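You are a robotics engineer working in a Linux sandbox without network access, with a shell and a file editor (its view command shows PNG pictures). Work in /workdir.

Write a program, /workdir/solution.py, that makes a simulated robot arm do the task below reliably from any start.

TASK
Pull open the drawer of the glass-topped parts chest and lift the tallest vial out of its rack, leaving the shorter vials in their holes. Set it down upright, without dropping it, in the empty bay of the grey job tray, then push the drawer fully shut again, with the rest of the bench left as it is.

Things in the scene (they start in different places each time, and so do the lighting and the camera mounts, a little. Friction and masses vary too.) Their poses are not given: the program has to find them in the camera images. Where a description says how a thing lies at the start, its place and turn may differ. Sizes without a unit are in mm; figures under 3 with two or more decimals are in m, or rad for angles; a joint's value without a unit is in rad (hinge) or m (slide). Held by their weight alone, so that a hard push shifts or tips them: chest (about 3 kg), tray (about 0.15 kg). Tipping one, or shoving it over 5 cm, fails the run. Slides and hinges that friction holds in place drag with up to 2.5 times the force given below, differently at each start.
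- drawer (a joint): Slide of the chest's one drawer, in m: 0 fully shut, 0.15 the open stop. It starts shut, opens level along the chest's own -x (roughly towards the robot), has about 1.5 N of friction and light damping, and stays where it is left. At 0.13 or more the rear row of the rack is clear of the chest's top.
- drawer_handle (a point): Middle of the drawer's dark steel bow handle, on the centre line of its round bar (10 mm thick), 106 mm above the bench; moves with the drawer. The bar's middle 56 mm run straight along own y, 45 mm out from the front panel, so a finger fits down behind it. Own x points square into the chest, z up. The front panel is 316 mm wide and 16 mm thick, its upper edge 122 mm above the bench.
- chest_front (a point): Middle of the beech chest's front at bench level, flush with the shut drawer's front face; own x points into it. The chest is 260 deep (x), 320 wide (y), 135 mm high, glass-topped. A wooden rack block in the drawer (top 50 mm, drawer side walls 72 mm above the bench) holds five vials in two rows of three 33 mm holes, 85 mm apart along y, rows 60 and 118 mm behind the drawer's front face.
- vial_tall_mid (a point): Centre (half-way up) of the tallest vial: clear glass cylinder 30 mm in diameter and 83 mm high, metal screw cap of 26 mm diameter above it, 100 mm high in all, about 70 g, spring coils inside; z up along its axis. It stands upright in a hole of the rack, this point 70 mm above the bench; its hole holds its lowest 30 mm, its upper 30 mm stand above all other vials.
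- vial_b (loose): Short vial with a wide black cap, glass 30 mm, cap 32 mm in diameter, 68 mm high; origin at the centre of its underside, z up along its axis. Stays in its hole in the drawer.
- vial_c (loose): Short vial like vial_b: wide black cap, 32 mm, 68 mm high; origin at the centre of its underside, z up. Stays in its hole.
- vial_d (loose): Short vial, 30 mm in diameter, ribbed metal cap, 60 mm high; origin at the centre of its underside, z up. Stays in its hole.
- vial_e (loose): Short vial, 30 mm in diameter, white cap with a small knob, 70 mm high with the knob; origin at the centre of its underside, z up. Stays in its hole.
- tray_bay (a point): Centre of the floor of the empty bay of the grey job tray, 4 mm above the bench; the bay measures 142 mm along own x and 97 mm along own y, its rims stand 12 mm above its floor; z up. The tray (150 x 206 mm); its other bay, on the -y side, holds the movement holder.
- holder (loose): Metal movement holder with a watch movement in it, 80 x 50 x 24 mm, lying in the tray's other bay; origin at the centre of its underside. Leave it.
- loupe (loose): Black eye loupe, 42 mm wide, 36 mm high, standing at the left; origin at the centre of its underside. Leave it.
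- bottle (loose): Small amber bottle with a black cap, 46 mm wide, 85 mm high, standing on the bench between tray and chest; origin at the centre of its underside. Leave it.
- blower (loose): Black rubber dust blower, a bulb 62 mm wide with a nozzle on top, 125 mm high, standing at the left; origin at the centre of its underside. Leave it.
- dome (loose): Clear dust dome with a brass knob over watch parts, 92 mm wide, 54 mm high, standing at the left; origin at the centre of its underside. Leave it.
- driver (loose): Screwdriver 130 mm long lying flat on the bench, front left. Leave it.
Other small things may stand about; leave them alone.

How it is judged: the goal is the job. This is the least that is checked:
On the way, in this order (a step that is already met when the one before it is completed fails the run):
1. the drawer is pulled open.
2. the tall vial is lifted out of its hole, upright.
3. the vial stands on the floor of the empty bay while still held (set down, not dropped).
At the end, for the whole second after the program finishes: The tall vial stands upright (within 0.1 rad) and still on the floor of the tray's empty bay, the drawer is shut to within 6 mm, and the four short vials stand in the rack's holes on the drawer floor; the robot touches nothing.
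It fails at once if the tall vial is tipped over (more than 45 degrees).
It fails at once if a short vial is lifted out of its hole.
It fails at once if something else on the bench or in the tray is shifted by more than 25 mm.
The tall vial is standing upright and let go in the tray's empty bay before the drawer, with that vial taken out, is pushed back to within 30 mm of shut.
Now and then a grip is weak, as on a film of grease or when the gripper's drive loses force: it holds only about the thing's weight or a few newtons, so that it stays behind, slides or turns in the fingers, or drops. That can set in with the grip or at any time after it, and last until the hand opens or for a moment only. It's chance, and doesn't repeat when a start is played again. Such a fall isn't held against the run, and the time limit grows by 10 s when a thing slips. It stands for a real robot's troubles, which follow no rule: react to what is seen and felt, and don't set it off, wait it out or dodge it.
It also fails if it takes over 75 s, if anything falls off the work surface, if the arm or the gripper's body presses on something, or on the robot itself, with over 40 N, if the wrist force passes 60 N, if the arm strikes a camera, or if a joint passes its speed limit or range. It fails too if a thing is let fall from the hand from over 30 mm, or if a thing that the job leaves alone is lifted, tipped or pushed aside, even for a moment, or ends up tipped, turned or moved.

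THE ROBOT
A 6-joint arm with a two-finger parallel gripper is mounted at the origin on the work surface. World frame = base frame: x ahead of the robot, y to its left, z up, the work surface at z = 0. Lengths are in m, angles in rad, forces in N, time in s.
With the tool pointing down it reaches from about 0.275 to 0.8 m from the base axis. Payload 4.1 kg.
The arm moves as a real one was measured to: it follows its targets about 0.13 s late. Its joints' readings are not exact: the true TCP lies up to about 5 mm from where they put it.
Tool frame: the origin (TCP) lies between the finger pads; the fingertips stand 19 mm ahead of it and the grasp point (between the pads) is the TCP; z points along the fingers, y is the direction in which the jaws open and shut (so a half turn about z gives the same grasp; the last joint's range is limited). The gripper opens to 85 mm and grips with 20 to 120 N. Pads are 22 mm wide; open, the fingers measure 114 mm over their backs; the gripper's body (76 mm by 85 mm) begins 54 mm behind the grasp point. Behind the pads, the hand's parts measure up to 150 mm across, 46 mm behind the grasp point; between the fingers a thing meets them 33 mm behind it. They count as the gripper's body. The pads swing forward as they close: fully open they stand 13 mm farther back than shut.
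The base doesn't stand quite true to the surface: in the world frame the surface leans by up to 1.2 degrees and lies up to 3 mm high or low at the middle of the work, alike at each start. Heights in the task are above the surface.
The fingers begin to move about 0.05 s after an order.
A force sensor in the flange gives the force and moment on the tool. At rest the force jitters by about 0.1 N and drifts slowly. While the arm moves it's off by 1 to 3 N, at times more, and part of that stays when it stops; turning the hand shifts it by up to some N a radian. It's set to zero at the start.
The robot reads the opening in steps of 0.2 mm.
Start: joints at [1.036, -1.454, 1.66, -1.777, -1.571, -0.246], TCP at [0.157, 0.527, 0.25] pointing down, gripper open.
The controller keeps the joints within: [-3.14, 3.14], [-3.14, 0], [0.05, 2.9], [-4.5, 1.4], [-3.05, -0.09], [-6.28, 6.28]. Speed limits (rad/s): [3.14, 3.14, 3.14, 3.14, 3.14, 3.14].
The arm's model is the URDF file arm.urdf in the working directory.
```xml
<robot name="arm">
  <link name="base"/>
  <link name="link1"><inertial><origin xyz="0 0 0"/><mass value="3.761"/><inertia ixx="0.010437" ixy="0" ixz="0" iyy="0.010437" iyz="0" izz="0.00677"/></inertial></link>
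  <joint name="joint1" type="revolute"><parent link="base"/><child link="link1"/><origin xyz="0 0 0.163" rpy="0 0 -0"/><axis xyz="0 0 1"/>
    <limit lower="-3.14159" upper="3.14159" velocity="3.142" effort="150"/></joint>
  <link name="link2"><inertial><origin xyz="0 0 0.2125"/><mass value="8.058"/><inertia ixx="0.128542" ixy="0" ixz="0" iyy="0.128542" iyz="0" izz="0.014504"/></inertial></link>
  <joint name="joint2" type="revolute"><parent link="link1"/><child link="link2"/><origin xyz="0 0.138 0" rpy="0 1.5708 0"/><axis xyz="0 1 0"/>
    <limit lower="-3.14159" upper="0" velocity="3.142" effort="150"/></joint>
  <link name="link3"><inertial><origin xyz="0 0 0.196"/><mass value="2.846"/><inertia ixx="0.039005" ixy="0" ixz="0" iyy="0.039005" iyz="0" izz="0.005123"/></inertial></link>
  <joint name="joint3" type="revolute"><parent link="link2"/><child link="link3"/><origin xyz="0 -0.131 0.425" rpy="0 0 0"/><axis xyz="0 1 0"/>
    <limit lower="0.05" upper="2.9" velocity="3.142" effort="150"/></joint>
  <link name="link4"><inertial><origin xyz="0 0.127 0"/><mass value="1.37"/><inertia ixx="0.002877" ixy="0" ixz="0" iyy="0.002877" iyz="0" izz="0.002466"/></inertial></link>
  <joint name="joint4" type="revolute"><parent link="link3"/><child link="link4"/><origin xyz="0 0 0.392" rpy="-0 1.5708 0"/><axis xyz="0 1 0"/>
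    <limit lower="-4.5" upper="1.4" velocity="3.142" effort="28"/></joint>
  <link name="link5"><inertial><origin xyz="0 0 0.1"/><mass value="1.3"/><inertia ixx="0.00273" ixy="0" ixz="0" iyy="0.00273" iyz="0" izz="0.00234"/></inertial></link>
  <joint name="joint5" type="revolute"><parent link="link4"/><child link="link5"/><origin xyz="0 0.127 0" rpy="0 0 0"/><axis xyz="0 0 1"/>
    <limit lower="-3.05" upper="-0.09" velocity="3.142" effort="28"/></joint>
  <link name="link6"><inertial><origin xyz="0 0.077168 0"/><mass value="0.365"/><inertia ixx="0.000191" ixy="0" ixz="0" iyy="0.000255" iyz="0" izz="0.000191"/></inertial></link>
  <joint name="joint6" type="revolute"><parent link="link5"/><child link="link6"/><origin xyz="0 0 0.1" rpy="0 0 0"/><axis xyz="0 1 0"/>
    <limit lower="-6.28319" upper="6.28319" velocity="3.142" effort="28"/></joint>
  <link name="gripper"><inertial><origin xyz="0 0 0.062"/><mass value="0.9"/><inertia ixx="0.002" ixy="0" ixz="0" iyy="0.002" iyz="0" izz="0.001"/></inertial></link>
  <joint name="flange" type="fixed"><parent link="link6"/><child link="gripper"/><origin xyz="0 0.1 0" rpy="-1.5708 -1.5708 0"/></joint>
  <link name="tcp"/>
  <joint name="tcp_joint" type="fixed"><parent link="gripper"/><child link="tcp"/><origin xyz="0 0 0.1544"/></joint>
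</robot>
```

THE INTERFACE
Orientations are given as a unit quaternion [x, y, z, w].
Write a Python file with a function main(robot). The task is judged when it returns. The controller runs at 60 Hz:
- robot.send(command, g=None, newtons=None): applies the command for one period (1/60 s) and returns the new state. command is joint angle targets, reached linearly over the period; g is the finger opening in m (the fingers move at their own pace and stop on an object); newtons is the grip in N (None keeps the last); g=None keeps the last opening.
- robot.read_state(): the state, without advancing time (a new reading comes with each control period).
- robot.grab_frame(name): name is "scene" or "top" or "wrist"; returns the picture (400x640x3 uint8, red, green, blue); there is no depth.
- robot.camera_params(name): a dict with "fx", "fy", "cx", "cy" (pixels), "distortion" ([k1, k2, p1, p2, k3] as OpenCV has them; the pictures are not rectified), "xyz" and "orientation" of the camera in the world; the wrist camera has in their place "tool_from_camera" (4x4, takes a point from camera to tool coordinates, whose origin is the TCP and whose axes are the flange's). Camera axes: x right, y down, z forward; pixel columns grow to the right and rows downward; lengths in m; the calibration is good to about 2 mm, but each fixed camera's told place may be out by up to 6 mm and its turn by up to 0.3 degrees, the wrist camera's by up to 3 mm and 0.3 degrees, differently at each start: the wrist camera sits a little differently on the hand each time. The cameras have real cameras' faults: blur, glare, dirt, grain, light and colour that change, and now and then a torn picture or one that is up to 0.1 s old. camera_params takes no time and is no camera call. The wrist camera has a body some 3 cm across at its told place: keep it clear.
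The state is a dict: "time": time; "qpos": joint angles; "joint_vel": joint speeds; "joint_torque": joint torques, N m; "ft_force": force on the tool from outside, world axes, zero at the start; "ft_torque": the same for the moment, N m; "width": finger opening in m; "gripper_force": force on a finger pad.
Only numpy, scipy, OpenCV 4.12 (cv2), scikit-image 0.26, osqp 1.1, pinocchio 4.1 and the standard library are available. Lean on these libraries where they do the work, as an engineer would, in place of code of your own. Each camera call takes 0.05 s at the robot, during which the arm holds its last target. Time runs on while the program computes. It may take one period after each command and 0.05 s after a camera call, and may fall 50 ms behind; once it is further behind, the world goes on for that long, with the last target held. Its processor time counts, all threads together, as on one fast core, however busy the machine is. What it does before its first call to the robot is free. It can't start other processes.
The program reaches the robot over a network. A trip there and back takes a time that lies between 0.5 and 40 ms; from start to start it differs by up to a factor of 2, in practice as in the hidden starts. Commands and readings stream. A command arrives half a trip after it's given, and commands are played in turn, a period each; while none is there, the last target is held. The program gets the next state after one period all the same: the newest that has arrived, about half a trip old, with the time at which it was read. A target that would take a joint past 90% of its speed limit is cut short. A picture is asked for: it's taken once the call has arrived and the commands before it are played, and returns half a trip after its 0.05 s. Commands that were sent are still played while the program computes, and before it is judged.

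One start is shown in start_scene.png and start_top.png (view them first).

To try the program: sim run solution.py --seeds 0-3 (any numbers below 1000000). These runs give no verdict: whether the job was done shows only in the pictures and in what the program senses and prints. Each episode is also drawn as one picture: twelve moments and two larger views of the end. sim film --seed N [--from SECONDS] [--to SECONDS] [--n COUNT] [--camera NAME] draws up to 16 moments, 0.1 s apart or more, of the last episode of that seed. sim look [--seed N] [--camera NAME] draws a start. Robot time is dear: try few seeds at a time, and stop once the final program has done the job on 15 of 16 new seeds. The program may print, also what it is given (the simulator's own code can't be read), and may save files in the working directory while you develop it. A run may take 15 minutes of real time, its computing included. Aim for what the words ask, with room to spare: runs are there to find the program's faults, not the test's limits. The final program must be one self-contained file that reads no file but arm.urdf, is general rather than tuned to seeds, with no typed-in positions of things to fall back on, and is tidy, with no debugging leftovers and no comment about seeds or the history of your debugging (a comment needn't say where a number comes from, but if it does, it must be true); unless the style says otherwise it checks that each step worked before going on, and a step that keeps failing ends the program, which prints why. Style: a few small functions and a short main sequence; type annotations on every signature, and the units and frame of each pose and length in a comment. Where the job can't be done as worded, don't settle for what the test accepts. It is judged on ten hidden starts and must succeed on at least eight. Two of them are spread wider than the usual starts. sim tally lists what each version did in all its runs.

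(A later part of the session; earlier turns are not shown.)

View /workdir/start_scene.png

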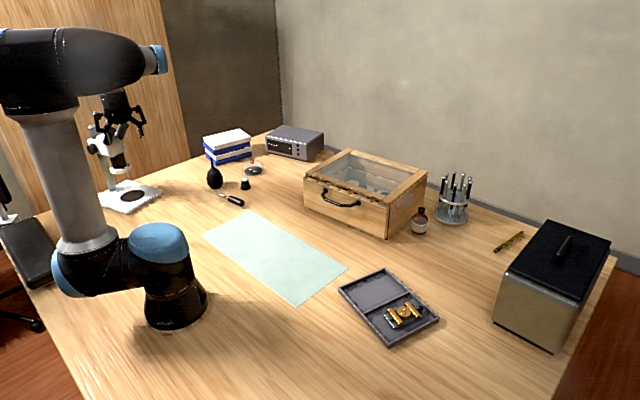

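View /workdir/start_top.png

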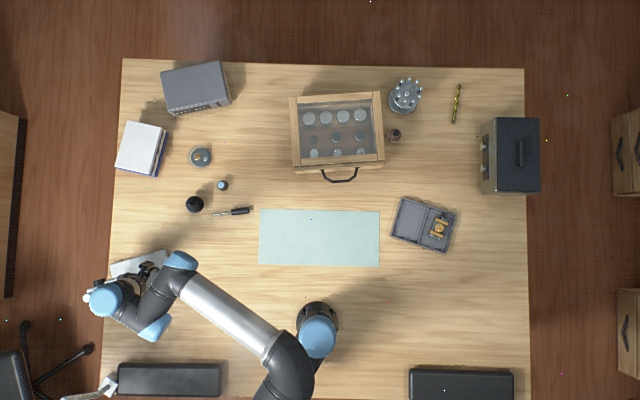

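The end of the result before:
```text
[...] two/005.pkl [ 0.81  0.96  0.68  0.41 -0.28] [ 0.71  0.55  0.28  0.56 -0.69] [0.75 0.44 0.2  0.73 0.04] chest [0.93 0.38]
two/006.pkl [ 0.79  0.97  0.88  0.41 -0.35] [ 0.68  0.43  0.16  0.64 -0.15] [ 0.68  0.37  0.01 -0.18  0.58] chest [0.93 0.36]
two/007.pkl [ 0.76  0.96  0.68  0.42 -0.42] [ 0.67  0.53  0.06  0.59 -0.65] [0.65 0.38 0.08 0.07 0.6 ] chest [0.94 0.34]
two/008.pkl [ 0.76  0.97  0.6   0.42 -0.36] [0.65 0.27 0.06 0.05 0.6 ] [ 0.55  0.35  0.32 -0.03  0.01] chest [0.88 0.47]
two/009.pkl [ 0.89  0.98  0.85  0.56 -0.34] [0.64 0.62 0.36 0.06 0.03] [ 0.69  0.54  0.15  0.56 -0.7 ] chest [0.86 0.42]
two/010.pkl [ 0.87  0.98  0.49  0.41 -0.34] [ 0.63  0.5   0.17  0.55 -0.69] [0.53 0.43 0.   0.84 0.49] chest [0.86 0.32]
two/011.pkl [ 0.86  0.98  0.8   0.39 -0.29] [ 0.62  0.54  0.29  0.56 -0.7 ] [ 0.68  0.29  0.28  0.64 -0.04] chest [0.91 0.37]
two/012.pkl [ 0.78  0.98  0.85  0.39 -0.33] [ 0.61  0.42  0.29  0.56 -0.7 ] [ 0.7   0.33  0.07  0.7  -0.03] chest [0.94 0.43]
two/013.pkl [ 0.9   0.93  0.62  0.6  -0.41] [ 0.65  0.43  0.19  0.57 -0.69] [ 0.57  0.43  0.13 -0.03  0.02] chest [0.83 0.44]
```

```bash
cd /workdir; cat solution.py; awk 'length>120' solution.py; sim run solution.py --seeds 5000-5007
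```

```text
"""Move the tallest vial from the chest's drawer to the job tray, then shut the drawer.

Units are m, rad, s and N throughout. A pose is a 4x4 matrix, world from object, and
points are in the world frame unless a comment names one of these:
  chest frame:  origin at the middle of its front at bench level, x into the chest, z up;
  drawer frame: the chest frame carried along by the drawer;
  tray frame:   origin at the middle of its underside, y along its length, z up.
The hand always points down; its yaw is the heading of the tool's x axis (the camera's side).
"""
from dataclasses import dataclass, replace
from typing import Any, Callable

import cv2
import numpy as np
import pinocchio as pin
from numpy.typing import ArrayLike
from scipy.ndimage import map_coordinates
from scipy.optimize import least_squares
from scipy.spatial.transform import Rotation
from skimage.feature import peak_local_max

Array = np.ndarray
cv2.setNumThreads(1)

RATE = 60                        # control periods per s
UP = np.array([0.0, 0.0, 1.0])   # world z
QUARTER = np.pi / 2              # rad
TURN_SPEED = 2.2                 # rad/s, at most, of the last joint
TRIES = 4                        # attempts at a step before giving up
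FINGER_ROW = 255                 # px, the wrist picture shows the fingers below this row

# Tints: weights on the logs of red, green and blue that make a material stand out
RED = (1.0, 0.0, 0.0)            # wood against anything darker
WOOD = (2.0, 0.0, -2.0)          # wood against grey
METAL = (-1.0, 0.0, 2.0)         # metal against wood, or against darker grey

HANDLE_LOOKOUT = (-0.02, -0.035, 0.22)     # m, drawer frame: TCP when looking at the handle
BAR_GRIP = np.array([-0.045, 0.0, 0.110])  # m, drawer frame: TCP when astride the handle
BAR_OPENING = 0.026              # m, finger opening round the 10 mm bar
BAR_PLAY = 0.008                 # m, between the bar and either pad
DRAWER_OPEN = 0.144              # m of slide to pull to, just short of the stop
DRAWER_CLEAR = 0.136             # m of slide that frees the rear row with room to spare
DRAWER_SHUT = 0.0025             # m of slide that counts as shut
# m, drawer frame: where the top of the tall vial's cap would be in each hole
RACK_CAPS = np.array([(x, y, 0.120) for x in (0.060, 0.118) for y in (-0.085, 0.0, 0.085)])
BAY_FLOORS = np.array([(0.0, 0.0505, 0.004), (0.0, -0.0505, 0.004)])  # m, tray frame
RACK_TOP = 0.050                 # m, z in the drawer frame
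VIAL_HEIGHT = 0.100              # m
CAP_RADIUS = 0.013               # m
GRIP_DEPTH = 0.024               # m from the top of the cap down to the TCP
VIAL_OPENING = 0.056             # m, finger opening round the vial
GRIP_FORCE = 60.0                # N
TRIAL_LIFT = 0.018               # m, leaves the vial's foot in its hole
SAG_LIMIT = 0.004                # m the vial may seem to slide on that lift
LOWERING_SPEED = 0.012           # m/s, while feeling for the floor
CARRY_HEIGHT = 0.250             # m, world z of the TCP: even a sagging vial clears the chest


class Failure(Exception):
    """A step did not work; the message says why."""


class Slip(Failure):
    """The vial is not firmly in the hand."""


def retry(step: Callable[..., Any], *args: Any) -> Any:
    """Result of step(*args), which is tried again if it fails."""
    for _ in range(TRIES - 1):
        try:
            return step(*args)
        except Failure as failure:
            print(f"Trying again: {failure}.")
    return step(*args)


# ---------------------------------------------------------------- geometry

def make_pose(xyz: ArrayLike, yaw: float = 0.0, roll: float = 0.0) -> Array:
    """Pose at xyz (m), rolled about x and then turned about z (rad)."""
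    pose = np.eye(4)
    pose[:3, :3], pose[:3, 3] = pin.rpy.rpyToMatrix(roll, 0.0, float(yaw)), xyz
    return pose


def apply(pose: Array, points: ArrayLike) -> Array:
    """Points (m) taken from the pose's own frame to its parent frame."""
    return np.asarray(points) @ pose[:3, :3].T + pose[:3, 3]


def yaw_of(pose: Array) -> float:
    """World heading (rad) of the pose's x axis."""
    return float(np.arctan2(pose[1, 0], pose[0, 0]))


def grid(reach: float, cell: float) -> Array:
    """Level square of offsets (m), indexed [x, y], from -reach to +reach."""
    ticks = cell * np.arange(-round(reach / cell), round(reach / cell) + 1)
    return np.stack(np.broadcast_arrays(ticks[:, None], ticks, 0.0), axis=-1)


def outline(corners: list[tuple[float, float]], z: float, outset: float = 0.0) -> Array:
    """Edge model: (point, normal) pairs along a level path (m), dark on the path's left."""
    path = np.array([(x, y, z) for x, y in corners])
    edges = []
    for a, b in zip(path, path[1:]):
        length = np.linalg.norm(b - a)
        normal = np.cross(b - a, UP) / length
        edges += [(p + outset * normal, normal) for p in np.linspace(a, b, int(length / 0.003))[1:-1]]
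    return np.array(edges)


def rectangle(near: float, far: float, half: float, z: float) -> Array:
    """Edge model of a dark rectangle from x = near to far and y = -half to half (m)."""
    return outline([(near, -half), (far, -half), (far, half), (near, half), (near, -half)], z)[::2]


# m, drawer frame: centre line of the handle
BOW = [(-0.003, 0.061), (-0.030, 0.052), (-0.045, 0.028), (-0.045, -0.028), (-0.030, -0.052), (-0.003, -0.061)]
HANDLE_EDGES = np.vstack([outline(side, 0.106, 0.005) for side in (BOW, BOW[::-1])])  # m, drawer frame
CHEST_EDGES = np.vstack([HANDLE_EDGES, rectangle(0.040, 0.233, 0.133, 0.134)])  # m, chest frame: handle, glass
TRAY_EDGES = rectangle(-0.075, 0.075, 0.103, 0.016)  # m, tray frame


# ---------------------------------------------------------------- vision

@dataclass
class View:
    """A picture and the camera that took it."""
    image: Array   # log brightness in one tint, so that differences don't depend on the light
    params: dict   # intrinsics, as the robot gives them
    pose: Array    # world from camera (m)

    def project(self, points: Array) -> Array:
        """Pixels (column, row) of world points (m)."""
        local = apply(np.linalg.inv(self.pose), points)
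        x, y = np.moveaxis(local[..., :2] / local[..., 2:], -1, 0)
        return np.stack([self.params["fx"] * x + self.params["cx"], self.params["fy"] * y + self.params["cy"]], -1)

    def sample(self, points: Array) -> Array:
        """Log brightness at world points (m), NaN outside the picture."""
        pixels = np.moveaxis(self.project(points), -1, 0)[::-1]
        return map_coordinates(self.image, pixels, order=1, cval=np.nan)


def develop(frames: list[Array], params: dict, tint: tuple) -> Array:
    """Mean of the frames as log brightness in a tint, with the lens distortion taken out."""
    matrix = np.array([[params["fx"], 0, params["cx"]], [0, params["fy"], params["cy"]], [0, 0, 1]])
    image = np.log(30 + np.mean(frames, axis=0, dtype=np.float32)) @ np.float32(tint)
    return cv2.undistort(image, matrix, np.asarray(params["distortion"]))


def edge_map(view: View, points: Array) -> Array:
    """Brightness slope over a level grid of world points (m), saturating at length 1."""
    slope = np.nan_to_num(np.stack(np.gradient(cv2.GaussianBlur(view.sample(points), (0, 0), 1.0)), -1))
    return (slope / np.sqrt((slope ** 2).sum(-1, keepdims=True) + 0.03 ** 2)).astype(np.float32)


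def edge_template(edges: Array, pose: Array, cell: float, margin: int) -> Array:
    """The posed model's normals, drawn into cells of size cell (m) up to margin cells from the origin."""
    cells = np.rint(apply(pose, edges[:, 0])[:, :2] / cell).astype(int) + margin
    template = np.zeros((2 * margin + 1, 2 * margin + 1, 2), np.float32)
    np.add.at(template, tuple(cells.T), edges[:, 1] @ pose[:2, :3].T)
    return template


def search(view: View, edges: Array, guess: Array, reach: float, cell: float,
           turns: Array) -> list[tuple[float, Array]]:
    """Scores (0 to 1) and poses, best first, of an edge model within reach (m) and turns (rad) of a guess."""
    middle = edges[:, 0].mean(axis=0) * [1, 1, 0]
    margin = int(np.linalg.norm((edges[:, 0] - middle)[:, :2], axis=1).max() / cell) + 2
    bench = apply(guess, middle) + grid(reach + margin * cell, cell)
    levels = [(edges[edges[:, 0, 2] == z], edge_map(view, bench + z * UP)) for z in np.unique(edges[:, 0, 2])]
    turned = [make_pose(np.zeros(3), yaw) @ make_pose(-middle) for yaw in yaw_of(guess) + turns]
    scores = np.array([sum(cv2.matchTemplate(slopes, edge_template(level, pose, cell, margin), cv2.TM_CCORR)
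                           for level, slopes in levels) for pose in turned]) / len(edges)
    peaks = peak_local_max(scores.max(axis=0), min_distance=20, threshold_abs=-1, exclude_border=False, num_peaks=8)
    places = bench[margin:-margin, margin:-margin]
    return [(float(scores[:, i, j].max()), make_pose(places[i, j]) @ turned[scores[:, i, j].argmax()])
            for i, j in peaks] or [(0.0, guess)]


def match_edges(view: View, edges: Array, pose: Array, reach: float) -> tuple[Array, Array, Array]:
    """Model points (m) with an edge within reach (m), and that edge's pixels and picture normals."""
    normals = edges[:, 1:] @ pose[:3, :3].T
    probes = apply(pose, edges[:, :1]) + np.arange(-reach, reach, 0.0002)[:, None] * normals
    rise = view.sample(probes + 0.0008 * normals) - view.sample(probes - 0.0008 * normals)
    seen = rise.max(axis=1) > 0.06
    found = probes[seen, rise[seen].argmax(axis=1)]
    pixels = view.project(found)
    along = view.project(found + 0.001 * np.cross(UP, normals[seen, 0])) - pixels
    return edges[seen, 0], pixels, along[:, ::-1] * [1, -1] / np.linalg.norm(along, axis=1, keepdims=True)


def refine(views: list[View], edges: Array, guess: Array, name: str) -> tuple[Array, Array]:
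    """Fitted pose of an edge model, and the error in the camera's place (m, camera frame).

    That error shows only if the views were taken at different yaws of the hand.
    """
    def unpack(x: Array) -> tuple[Array, list[View]]:
        return guess @ make_pose(x[:3], x[3]), [replace(v, pose=v.pose @ make_pose(x[4:])) for v in views]

    def misfit(x: Array) -> Array:
        pose, moved = unpack(x)
        gaps = [((view.project(apply(pose, points)) - pixels) * normals).sum(axis=1)
                for view, (points, pixels, normals) in zip(moved, matches)]
        return np.concatenate([*gaps, x[4:] / 0.002])

    x = np.zeros(7)
    for reach in (0.006, 0.003, 0.002):  # m
        pose, moved = unpack(x)
        matches = [match_edges(view, edges, pose, reach) for view in moved]
        fit = least_squares(misfit, x, loss="soft_l1", f_scale=150 * reach, x_scale=0.01, max_nfev=15)
        x = fit.x
    if np.count_nonzero(np.abs(fit.fun) < 2.0) < 0.3 * len(edges) * len(views):
        raise Failure(f"the wrist camera does not see the {name}")
    return unpack(x)[0], x[4:]


def locate(views: list[View], edges: Array, guess: Array, name: str) -> tuple[Array, Array]:
    """As refine, for a guess that may be out by up to 0.03 m."""
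    _, pose = search(views[0], edges, guess, 0.03, 0.002, np.radians(np.arange(-4.5, 5, 1.5)))[0]
    return refine(views, edges, pose, name)


def cap_scores(views: list[View], centres: Array) -> Array:
    """How much (0 to 1) each world point (m) looks, in all views, like the top of the metal cap."""
    angles = np.linspace(0, 2 * np.pi, 28, endpoint=False)
    spokes = np.stack([np.cos(angles), np.sin(angles), 0 * angles], axis=-1)
    rings = centres[:, None] + (CAP_RADIUS + np.array([-0.0015, 0.0015]))[:, None, None, None] * spokes
    contrasts = [np.subtract(*view.sample(rings)) for view in views]
    return np.nan_to_num(np.tanh(np.array(contrasts) / 0.25)).mean(axis=(0, 2))


def best_cap(views: list[View], guess: Array, reach: float) -> tuple[float, Array]:
    """Score and world point (m) of the likeliest cap top within reach (m) of a guess, level with it."""
    centres = guess + grid(reach, 0.0007).reshape(-1, 3)
    scores = cap_scores(views, centres)
    return float(scores.max()), centres[scores > scores.max() - 0.03].mean(axis=0)


# ---------------------------------------------------------------- the arm

class Arm:
    """Straight-line motion and sensing, with the hand pointing down."""

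    def __init__(self, robot: Any) -> None:
        self.model = pin.buildModelFromUrdf("arm.urdf")
        self.data, self.frame = self.model.createData(), self.model.getFrameId("tcp")
        self.robot, self.state = robot, robot.read_state()
        self.joints = np.array(self.state["qpos"])                    # rad, last target
        self.xyz, self.yaw = self.tcp()[:3, 3], yaw_of(self.tcp())    # m and rad, last target in the world
        self.opening = self.state["width"]                            # m, sent with every target
        self.forces = [self.state["ft_force"]]                        # N, world axes, one per period
        self.camera_error = np.zeros(3)                               # m, wrist camera frame

    def forward(self, joints: Array) -> pin.SE3:
        """TCP pose at the given joint angles (rad)."""
        pin.framesForwardKinematics(self.model, self.data, joints)
        return self.data.oMf[self.frame].copy()

    def tcp(self) -> Array:
        """Measured TCP pose."""
        return self.forward(np.array(self.state["qpos"])).homogeneous

    def step(self, xyz: Array, yaw: float) -> None:
        """Command a nearby TCP point (m) and yaw (rad) for one period."""
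        goal = pin.SE3(make_pose(xyz, yaw, np.pi))
        for _ in range(3):
            error = pin.log6(self.forward(self.joints).actInv(goal)).vector
            jacobian = pin.computeFrameJacobian(self.model, self.data, self.joints, self.frame)
            self.joints = self.joints + np.linalg.solve(jacobian, error)
        self.xyz, self.yaw = xyz, yaw
        self.state = self.robot.send(self.joints, self.opening, GRIP_FORCE)
        self.forces.append(self.state["ft_force"])

    def wait(self, seconds: float) -> None:
        """Hold the last target."""
        for _ in range(round(seconds * RATE)):
            self.step(self.xyz, self.yaw)

    def force(self, periods: int = 3) -> Array:
        """Force on the tool (N, world axes), the median of the last periods."""
        return np.median(self.forces[-periods:], axis=0)

    def move(self, xyz: Array, yaw: float | None = None, speed: float = 0.5, accel: float = 1.5,
             check: Callable[["Arm"], None] | None = None) -> None:
        """Minimum-jerk move to xyz (m) and yaw (rad) within speed (m/s) and accel (m/s2)."""
        start, start_yaw, rest = self.xyz, self.yaw, self.force()
        turn = 0.0 if yaw is None else yaw - start_yaw
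        distance = np.linalg.norm(xyz - start)
        wrist_turn = turn - np.arctan2(xyz[1], xyz[0]) + np.arctan2(start[1], start[0])  # rad
        seconds = max(1.9 * distance / speed, np.sqrt(5.8 * distance / accel), 1.9 * abs(wrist_turn) / TURN_SPEED, 0.2)
< truncated lines 294-307 >
...RATE)):
            self.step(self.xyz + direction * speed / RATE, self.yaw)
            if (self.force(30) - self.force()) @ direction > 2.5:
                self.step(self.tcp()[:3, 3] - 0.0002 * direction, self.yaw)
                self.wait(0.25)
                return True
            if check:
                check(self)
        return False

    def look(self, tint: tuple, rows: int | None = FINGER_ROW) -> View:
        """The top rows of the wrist picture, once the arm has settled."""
        self.wait(0.35)
        frames = [self.robot.grab_frame("wrist") for _ in range(2)]
        self.state, params = self.robot.read_state(), self.robot.camera_params("wrist")
        pose = self.tcp() @ params["tool_from_camera"] @ make_pose(self.camera_error)
        return View(develop(frames, params, tint)[:rows], params, pose)

    def look_from(self, frame: Array, xyz: ArrayLike, turn: float = 0.0, tint: tuple = RED) -> View:
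        """Wrist picture with the TCP at xyz (m) and the hand at turn (rad), both in the given frame."""
        self.move(apply(frame, xyz), yaw_of(frame) + turn)
        return self.look(tint)

    def overview(self, camera: str) -> View:
        """Picture from one of the fixed cameras."""
        params = self.robot.camera_params(camera)
        pose = make_pose(params["xyz"])
        pose[:3, :3] = Rotation.from_quat(params["orientation"]).as_matrix()
        return View(develop([self.robot.grab_frame(camera) for _ in range(3)], params, RED), params, pose)

    def rise(self, z: float) -> None:
        """Go straight up to world height z (m), if below it."""
        if self.xyz[2] < z:
            self.move(np.array([*self.xyz[:2], z]))


# ---------------------------------------------------------------- finding things

def side_score(view: View, tray: Array) -> float:
    """How well (0 to 1) a slanting view shows the tray's outline at about this pose."""
    edges, eye = TRAY_EDGES.copy(), apply(np.linalg.inv(tray), view.pose[:3, 3])
    facing = ((eye - edges[:, 0]) * edges[:, 1]).sum(axis=1) > 0
    edges[facing, 0, 2] = 0.0  # a wall that faces the camera meets the bench at its foot
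    return search(view, edges, tray, 0.025, 0.005, np.radians([-3, 0, 3]))[0][0]


def survey(arm: Arm) -> tuple[Array, Array]:
    """Rough poses of the chest and the tray; the second camera tells the tray from taller dark boxes."""
    top, side = arm.overview("top"), arm.overview("scene")
    workspace = make_pose([0.5, 0.0, 0.0])  # m, world: middle of the area searched
    turns = np.radians(np.arange(-90, 90, 3))
    chest_score, chest = search(top, CHEST_EDGES, workspace, 0.5, 0.005, turns)[0]
    trays = [((score + side_score(side, pose)) / 2, pose)
             for score, pose in search(top, TRAY_EDGES, workspace, 0.7, 0.005, turns)]
    tray_score, tray = max(trays, key=lambda match: match[0])
    if min(chest_score, tray_score) < 0.45:
        raise Failure("the fixed cameras do not see both the chest and the tray")
    return chest, tray


def find_bay(arm: Arm, rough_tray: Array) -> Array:
    """Pose of the middle of the empty bay's floor: the bay of more even colour."""
    view = arm.look_from(rough_tray, [-0.025, 0.0, 0.28], tint=WOOD)
    try:
        tray, _ = locate([view], TRAY_EDGES, rough_tray, "tray")
    except Failure:  # glare can wash the colour out of the bench
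        tray, _ = locate([arm.look(RED)], TRAY_EDGES, rough_tray, "tray")
    floors = apply(tray, BAY_FLOORS[:, None, None] + grid(0.034, 0.002))
    return tray @ make_pose(BAY_FLOORS[np.nanstd(view.sample(floors), axis=(1, 2)).argmin()])


def find_chest(arm: Arm, rough_chest: Array) -> Array:
    """Pose of the chest, from two views a quarter turn apart that also calibrate the wrist camera."""
    views = [arm.look_from(rough_chest, [-0.03, 0.0, 0.26]), arm.look_from(rough_chest, HANDLE_LOOKOUT, QUARTER)]
    chest, arm.camera_error = locate(views, CHEST_EDGES, rough_chest, "chest")
    return chest


def measure_slide(arm: Arm, chest: Array, expected: float) -> tuple[float, Array]:
    """The drawer's slide (m) and pose, from a look at the handle; expected is a guess (m)."""
    guess = chest @ make_pose([-expected, 0.0, 0.0])
    view = arm.look_from(guess, HANDLE_LOOKOUT, QUARTER)
    _, drawer = search(view, HANDLE_EDGES, guess, 0.16, 0.002, np.zeros(1))[0]
    drawer, _ = refine([view], HANDLE_EDGES, drawer, "handle")
    offset = apply(np.linalg.inv(chest), drawer[:3, 3])
    if abs(offset[1]) > 0.01:
        raise Failure("the handle is not in line with the chest")
    return float(-offset[0]), chest @ make_pose(offset)


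def find_tall_vial(arm: Arm, drawer: Array) -> Array:
    """Top of the tall vial's cap (m): the only cap that two views agree to be at that height."""
    views = [arm.look_from(drawer, [0.04, y, 0.24], tint=METAL) for y in (0.055, -0.09)]
    caps = sorted((best_cap(views, cap, 0.0035) for cap in apply(drawer, RACK_CAPS)), key=lambda cap: -cap[0])
    if caps[0][0] < max(0.4, caps[1][0] + 0.1):
        raise Failure("no vial stands out as the tallest")
    return caps[0][1]


def over_drawer(drawer: Array, points: Array) -> Array:
    """Whether world points (m) lie above the part of the drawer that is out of the chest."""
    local = apply(np.linalg.inv(drawer), points)
    return (local[..., 0] > 0) & (local[..., 0] < 0.16) & (np.abs(local[..., 1]) < 0.16)


def over_bay(bay: Array, point: Array) -> bool:
    """Whether a vial at this world point (m) is well inside the bay's rims."""
    return bool(np.all(np.abs(apply(np.linalg.inv(bay), point)[:2]) < [0.045, 0.023]))


def find_vial_near(arm: Arm, drawer: Array, bay: Array, spot: Array) -> Array:
    """Top of the cap (m) of the tall vial standing near a world spot (m): in or on the rack, or on bench or tray."""
    here = make_pose(spot * [1, 1, 0], arm.yaw)
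    views = [arm.look_from(here, [-0.035, y, 0.29], tint=METAL) for y in (0.05, -0.08)]
    around = here[:3, 3] + grid(0.07, 0.002).reshape(-1, 3)
    inside = over_drawer(drawer, around)
    centres = np.vstack([apply(drawer, RACK_CAPS[:, None, None] + grid(0.002, 0.002)).reshape(-1, 3),
                         around[inside] + (drawer[2, 3] + RACK_TOP + VIAL_HEIGHT) * UP,
                         around[~inside] + (bay[2, 3] - 0.002 + VIAL_HEIGHT) * UP])
    score, cap = best_cap(views, centres[cap_scores(views, centres).argmax()], 0.002)
    if score < 0.55:
        raise Failure("the tall vial is not seen standing near where it left the hand")
    return cap


# ---------------------------------------------------------------- the drawer

def slide_drawer(arm: Arm, drawer: Array, travel: float, direction: Array) -> None:
    """Straddle the bar and take the drawer travel (m) along a world direction.

    The bar isn't clamped, so that an error in the path puts little side load on the chest.
    """
    arm.opening = BAR_OPENING
    arm.move(apply(drawer, BAR_GRIP + 0.05 * UP), yaw_of(drawer) + QUARTER)
    arm.move(apply(drawer, BAR_GRIP), speed=0.12)
    arm.move(arm.xyz + (BAR_PLAY + min(travel, 0.002)) * direction, speed=0.035)
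    arm.move(arm.xyz + max(travel - 0.002, 0.0) * direction, speed=0.13)


def leave_handle(arm: Arm, away: Array) -> None:
    """Take the pad off the bar along the world direction away, and lift the hand clear."""
    arm.move(arm.xyz + BAR_PLAY * away)
    arm.rise(0.18)


def open_drawer(arm: Arm, chest: Array) -> Array:
    """Pull the drawer out until the rack is clear of the top, and return the drawer's pose."""
    slide, drawer, inward = 0.0, chest, chest[:3, 0]
    for _ in range(TRIES):
        slide_drawer(arm, drawer, DRAWER_OPEN - slide, -inward)
        leave_handle(arm, inward)
        slide, drawer = retry(measure_slide, arm, chest, DRAWER_OPEN)
        if slide > DRAWER_CLEAR:
            return drawer
    raise Failure(f"the drawer opens only {slide * 1000:.0f} mm")


def shut_drawer(arm: Arm, chest: Array) -> None:
    """Push the drawer in until its stop is felt, and see that it is shut."""
    inward = chest[:3, 0]
    slide, drawer = retry(measure_slide, arm, chest, DRAWER_OPEN)
    for _ in range(TRIES):
        slide_drawer(arm, drawer, slide - 0.005, inward)
        arm.touch(inward, 0.010, 0.005)
        leave_handle(arm, -inward)
        slide, drawer = retry(measure_slide, arm, chest, 0.0)
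        if slide < DRAWER_SHUT:
            return
    raise Failure(f"the drawer stays {slide * 1000:.0f} mm open")


# ---------------------------------------------------------------- the vial

def watch_grip(arm: Arm) -> None:
    """Raise Slip if the fingers have closed past the vial."""
    if arm.state["width"] < 0.020:
        raise Slip("the vial is not between the fingers")


def measure_sag(arm: Arm, cap: Array) -> float:
    """How far (m) the cap in the hand is seen to be below the world point (m) where it should be."""
    sags = np.arange(-0.002, TRIAL_LIFT + 0.004, 0.0005)
    scores = cap_scores([arm.look(METAL, None)], cap - sags[:, None] * UP)
    doubt = 0.15 * (sags > SAG_LIMIT)  # the glass's shoulder looks a little like a lower cap
    return float(sags[np.argmax(scores - doubt)])


def pick_up(arm: Arm, cap: Array, yaw: float) -> None:
    """Grip the vial below the top of its cap (m) with the hand at yaw (rad); see that it follows a short lift."""
    arm.opening = VIAL_OPENING
    arm.move(np.array([*cap[:2], max(cap[2] + 0.045, 0.17)]), yaw)
    arm.move(cap - GRIP_DEPTH * UP, speed=0.15)
    arm.wait(0.15)
    arm.opening = 0.0
    _, seen = best_cap([arm.look(METAL, None)], cap, 0.005)
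    watch_grip(arm)
    arm.move(arm.xyz + TRIAL_LIFT * UP)
    if measure_sag(arm, seen + TRIAL_LIFT * UP) > SAG_LIMIT or arm.state["gripper_force"] < GRIP_FORCE / 2:
        arm.touch(-UP, TRIAL_LIFT, LOWERING_SPEED)
        raise Slip("the grip is weak")


def carry(arm: Arm, bay: Array, yaw: float) -> None:
    """Take the vial over the bay, turning the hand to yaw (rad); stop high enough for one that has sagged."""
    arm.move(np.array([*arm.xyz[:2], CARRY_HEIGHT]), check=watch_grip)
    arm.move(np.array([*bay[:2, 3], CARRY_HEIGHT]), yaw, accel=0.8, check=watch_grip)
    arm.move(apply(bay, (VIAL_HEIGHT - GRIP_DEPTH + 0.040) * UP), check=watch_grip)


def set_down(arm: Arm, bay: Array) -> None:
    """Lower the vial until the floor is felt where it was seen, or twice at the same height."""
    standing, last = bay[2, 3] + VIAL_HEIGHT - GRIP_DEPTH, np.inf  # m, world z of the TCP
    while arm.touch(-UP, arm.xyz[2] - standing + 0.012, LOWERING_SPEED, watch_grip):
        if arm.xyz[2] < standing + 0.005 or arm.xyz[2] > last - 0.001:
            return
        last = arm.xyz[2]
    raise Slip("the bay's floor was not felt")


def let_go(arm: Arm) -> None:
    """Open the fingers."""
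    arm.opening = VIAL_OPENING
    arm.wait(0.35)


def move_vial(arm: Arm, drawer: Array, bay: Array) -> None:
    """Stand the tall vial in the bay; whenever it slips, find it and grip it afresh."""
    cap = retry(find_tall_vial, arm, drawer)
    along_row, along_chest = yaw_of(drawer), yaw_of(drawer) + QUARTER  # rad, hand yaws named for how the jaws open
    for _ in range(TRIES):
        placed = False
        try:
            pick_up(arm, cap, along_row if over_drawer(drawer, cap) else along_chest)
            if not over_bay(bay, cap):
                carry(arm, bay, along_chest)
            set_down(arm, bay)
            placed = True
        except Slip as slip:
            print(f"Slip: {slip}.")
        spot = arm.tcp()[:3, 3]
        let_go(arm)
        if placed and best_cap([arm.look(METAL, None)], spot + GRIP_DEPTH * UP, 0.005)[0] > 0.45:
            return
        arm.rise(0.29)
        cap = retry(find_vial_near, arm, drawer, bay, spot)
        if placed and over_bay(bay, cap):
            return
    raise Failure("the vial keeps slipping")


def main(robot: Any) -> None:
    """Do the job, or print why it could not be done."""
    arm = Arm(robot)
    try:
        rough_chest, rough_tray = retry(survey, arm)
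        arm.rise(0.35)
        chest = retry(find_chest, arm, rough_chest)
        drawer = open_drawer(arm, chest)
        bay = retry(find_bay, arm, rough_tray)
        move_vial(arm, drawer, bay)
        arm.rise(0.20)
        shut_drawer(arm, chest)
        print("Done: the tall vial stands in the tray and the drawer is shut.")
    except Failure as failure:
        print(f"Stopped: {failure}.")
seed 5000: ran (41.36 s, 1.52 s of it while the program computed)
  peaks (forces smoothed over 0.04 s; joint_speed as a share of its limit): {'wrist_N': 14.95, 'joint_speed': 0.7}
  printed:
    Done: the tall vial stands in the tray and the drawer is shut.
seed 5001: ran (40.58 s, 1.48 s of it while the program computed)
  peaks (forces smoothed over 0.04 s; joint_speed as a share of its limit): {'wrist_N': 12.47, 'joint_speed': 0.67}
  printed:
    Done: the tall vial stands in the tray and the drawer is shut.
seed 5002: ran (41.95 s, 1.59 s of it while the program computed)
  peaks (forces smoothed over 0.04 s; joint_speed as a share of its limit): {'wrist_N': 11.83, 'joint_speed': 0.68}
  printed:
    Done: the tall vial stands in the tray and the drawer is shut.
seed 5003: ran (41.42 s, 1.56 s of it while the program computed)
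  peaks (forces smoothed over 0.04 s; joint_speed as a share of its limit): {'wrist_N': 11.12, 'joint_speed': 0.68}
  printed:
    Done: the tall vial stands in the tray and the drawer is shut.
seed 5004: ran (40.15 s, 1.35 s of it while the program computed)
  peaks (forces smoothed over 0.04 s; joint_speed as a share of its limit): {'wrist_N': 13.79, 'joint_speed': 0.68}
  printed:
    Done: the tall vial stands in the tray and the drawer is shut.
seed 5005: ran (42.86 s, 1.38 s of it while the program computed)
  peaks (forces smoothed over 0.04 s; joint_speed as a share of its limit): {'wrist_N': 11.36, 'joint_speed': 0.67}
  printed:
    Done: the tall vial stands in the tray and the drawer is shut.
seed 5006: ran (39.85 s, 1.31 s of it while the program computed)
  peaks (forces smoothed over 0.04 s; joint_speed as a share of its limit): {'wrist_N': 12.57, 'joint_speed': 0.68}
  printed:
    Done: the tall vial stands in the tray and the drawer is shut.
seed 5007: ran (41.48 s, 1.35 s of it while the program computed)
  peaks (forces smoothed over 0.04 s; joint_speed as a share of its limit): {'wrist_N': 11.03, 'joint_speed': 0.67}
  printed:
    Done: the tall vial stands in the tray and the drawer is shut.
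seed 5000 drawn, picture: /workdir/pics/film_45_5000.png
seed 5001 drawn, picture: /workdir/pics/film_45_5001.png
seed 5002 drawn, picture: /workdir/pics/film_45_5002.png
seed 5003 drawn, picture: /workdir/pics/film_45_5003.png
seed 5004 drawn, picture: /workdir/pics/film_45_5004.png
seed 5005 drawn, picture: /workdir/pics/film_45_5005.png
seed 5006 drawn, picture: /workdir/pics/film_45_5006.png
seed 5007 drawn, picture: /workdir/pics/film_45_5007.png
8 run
```

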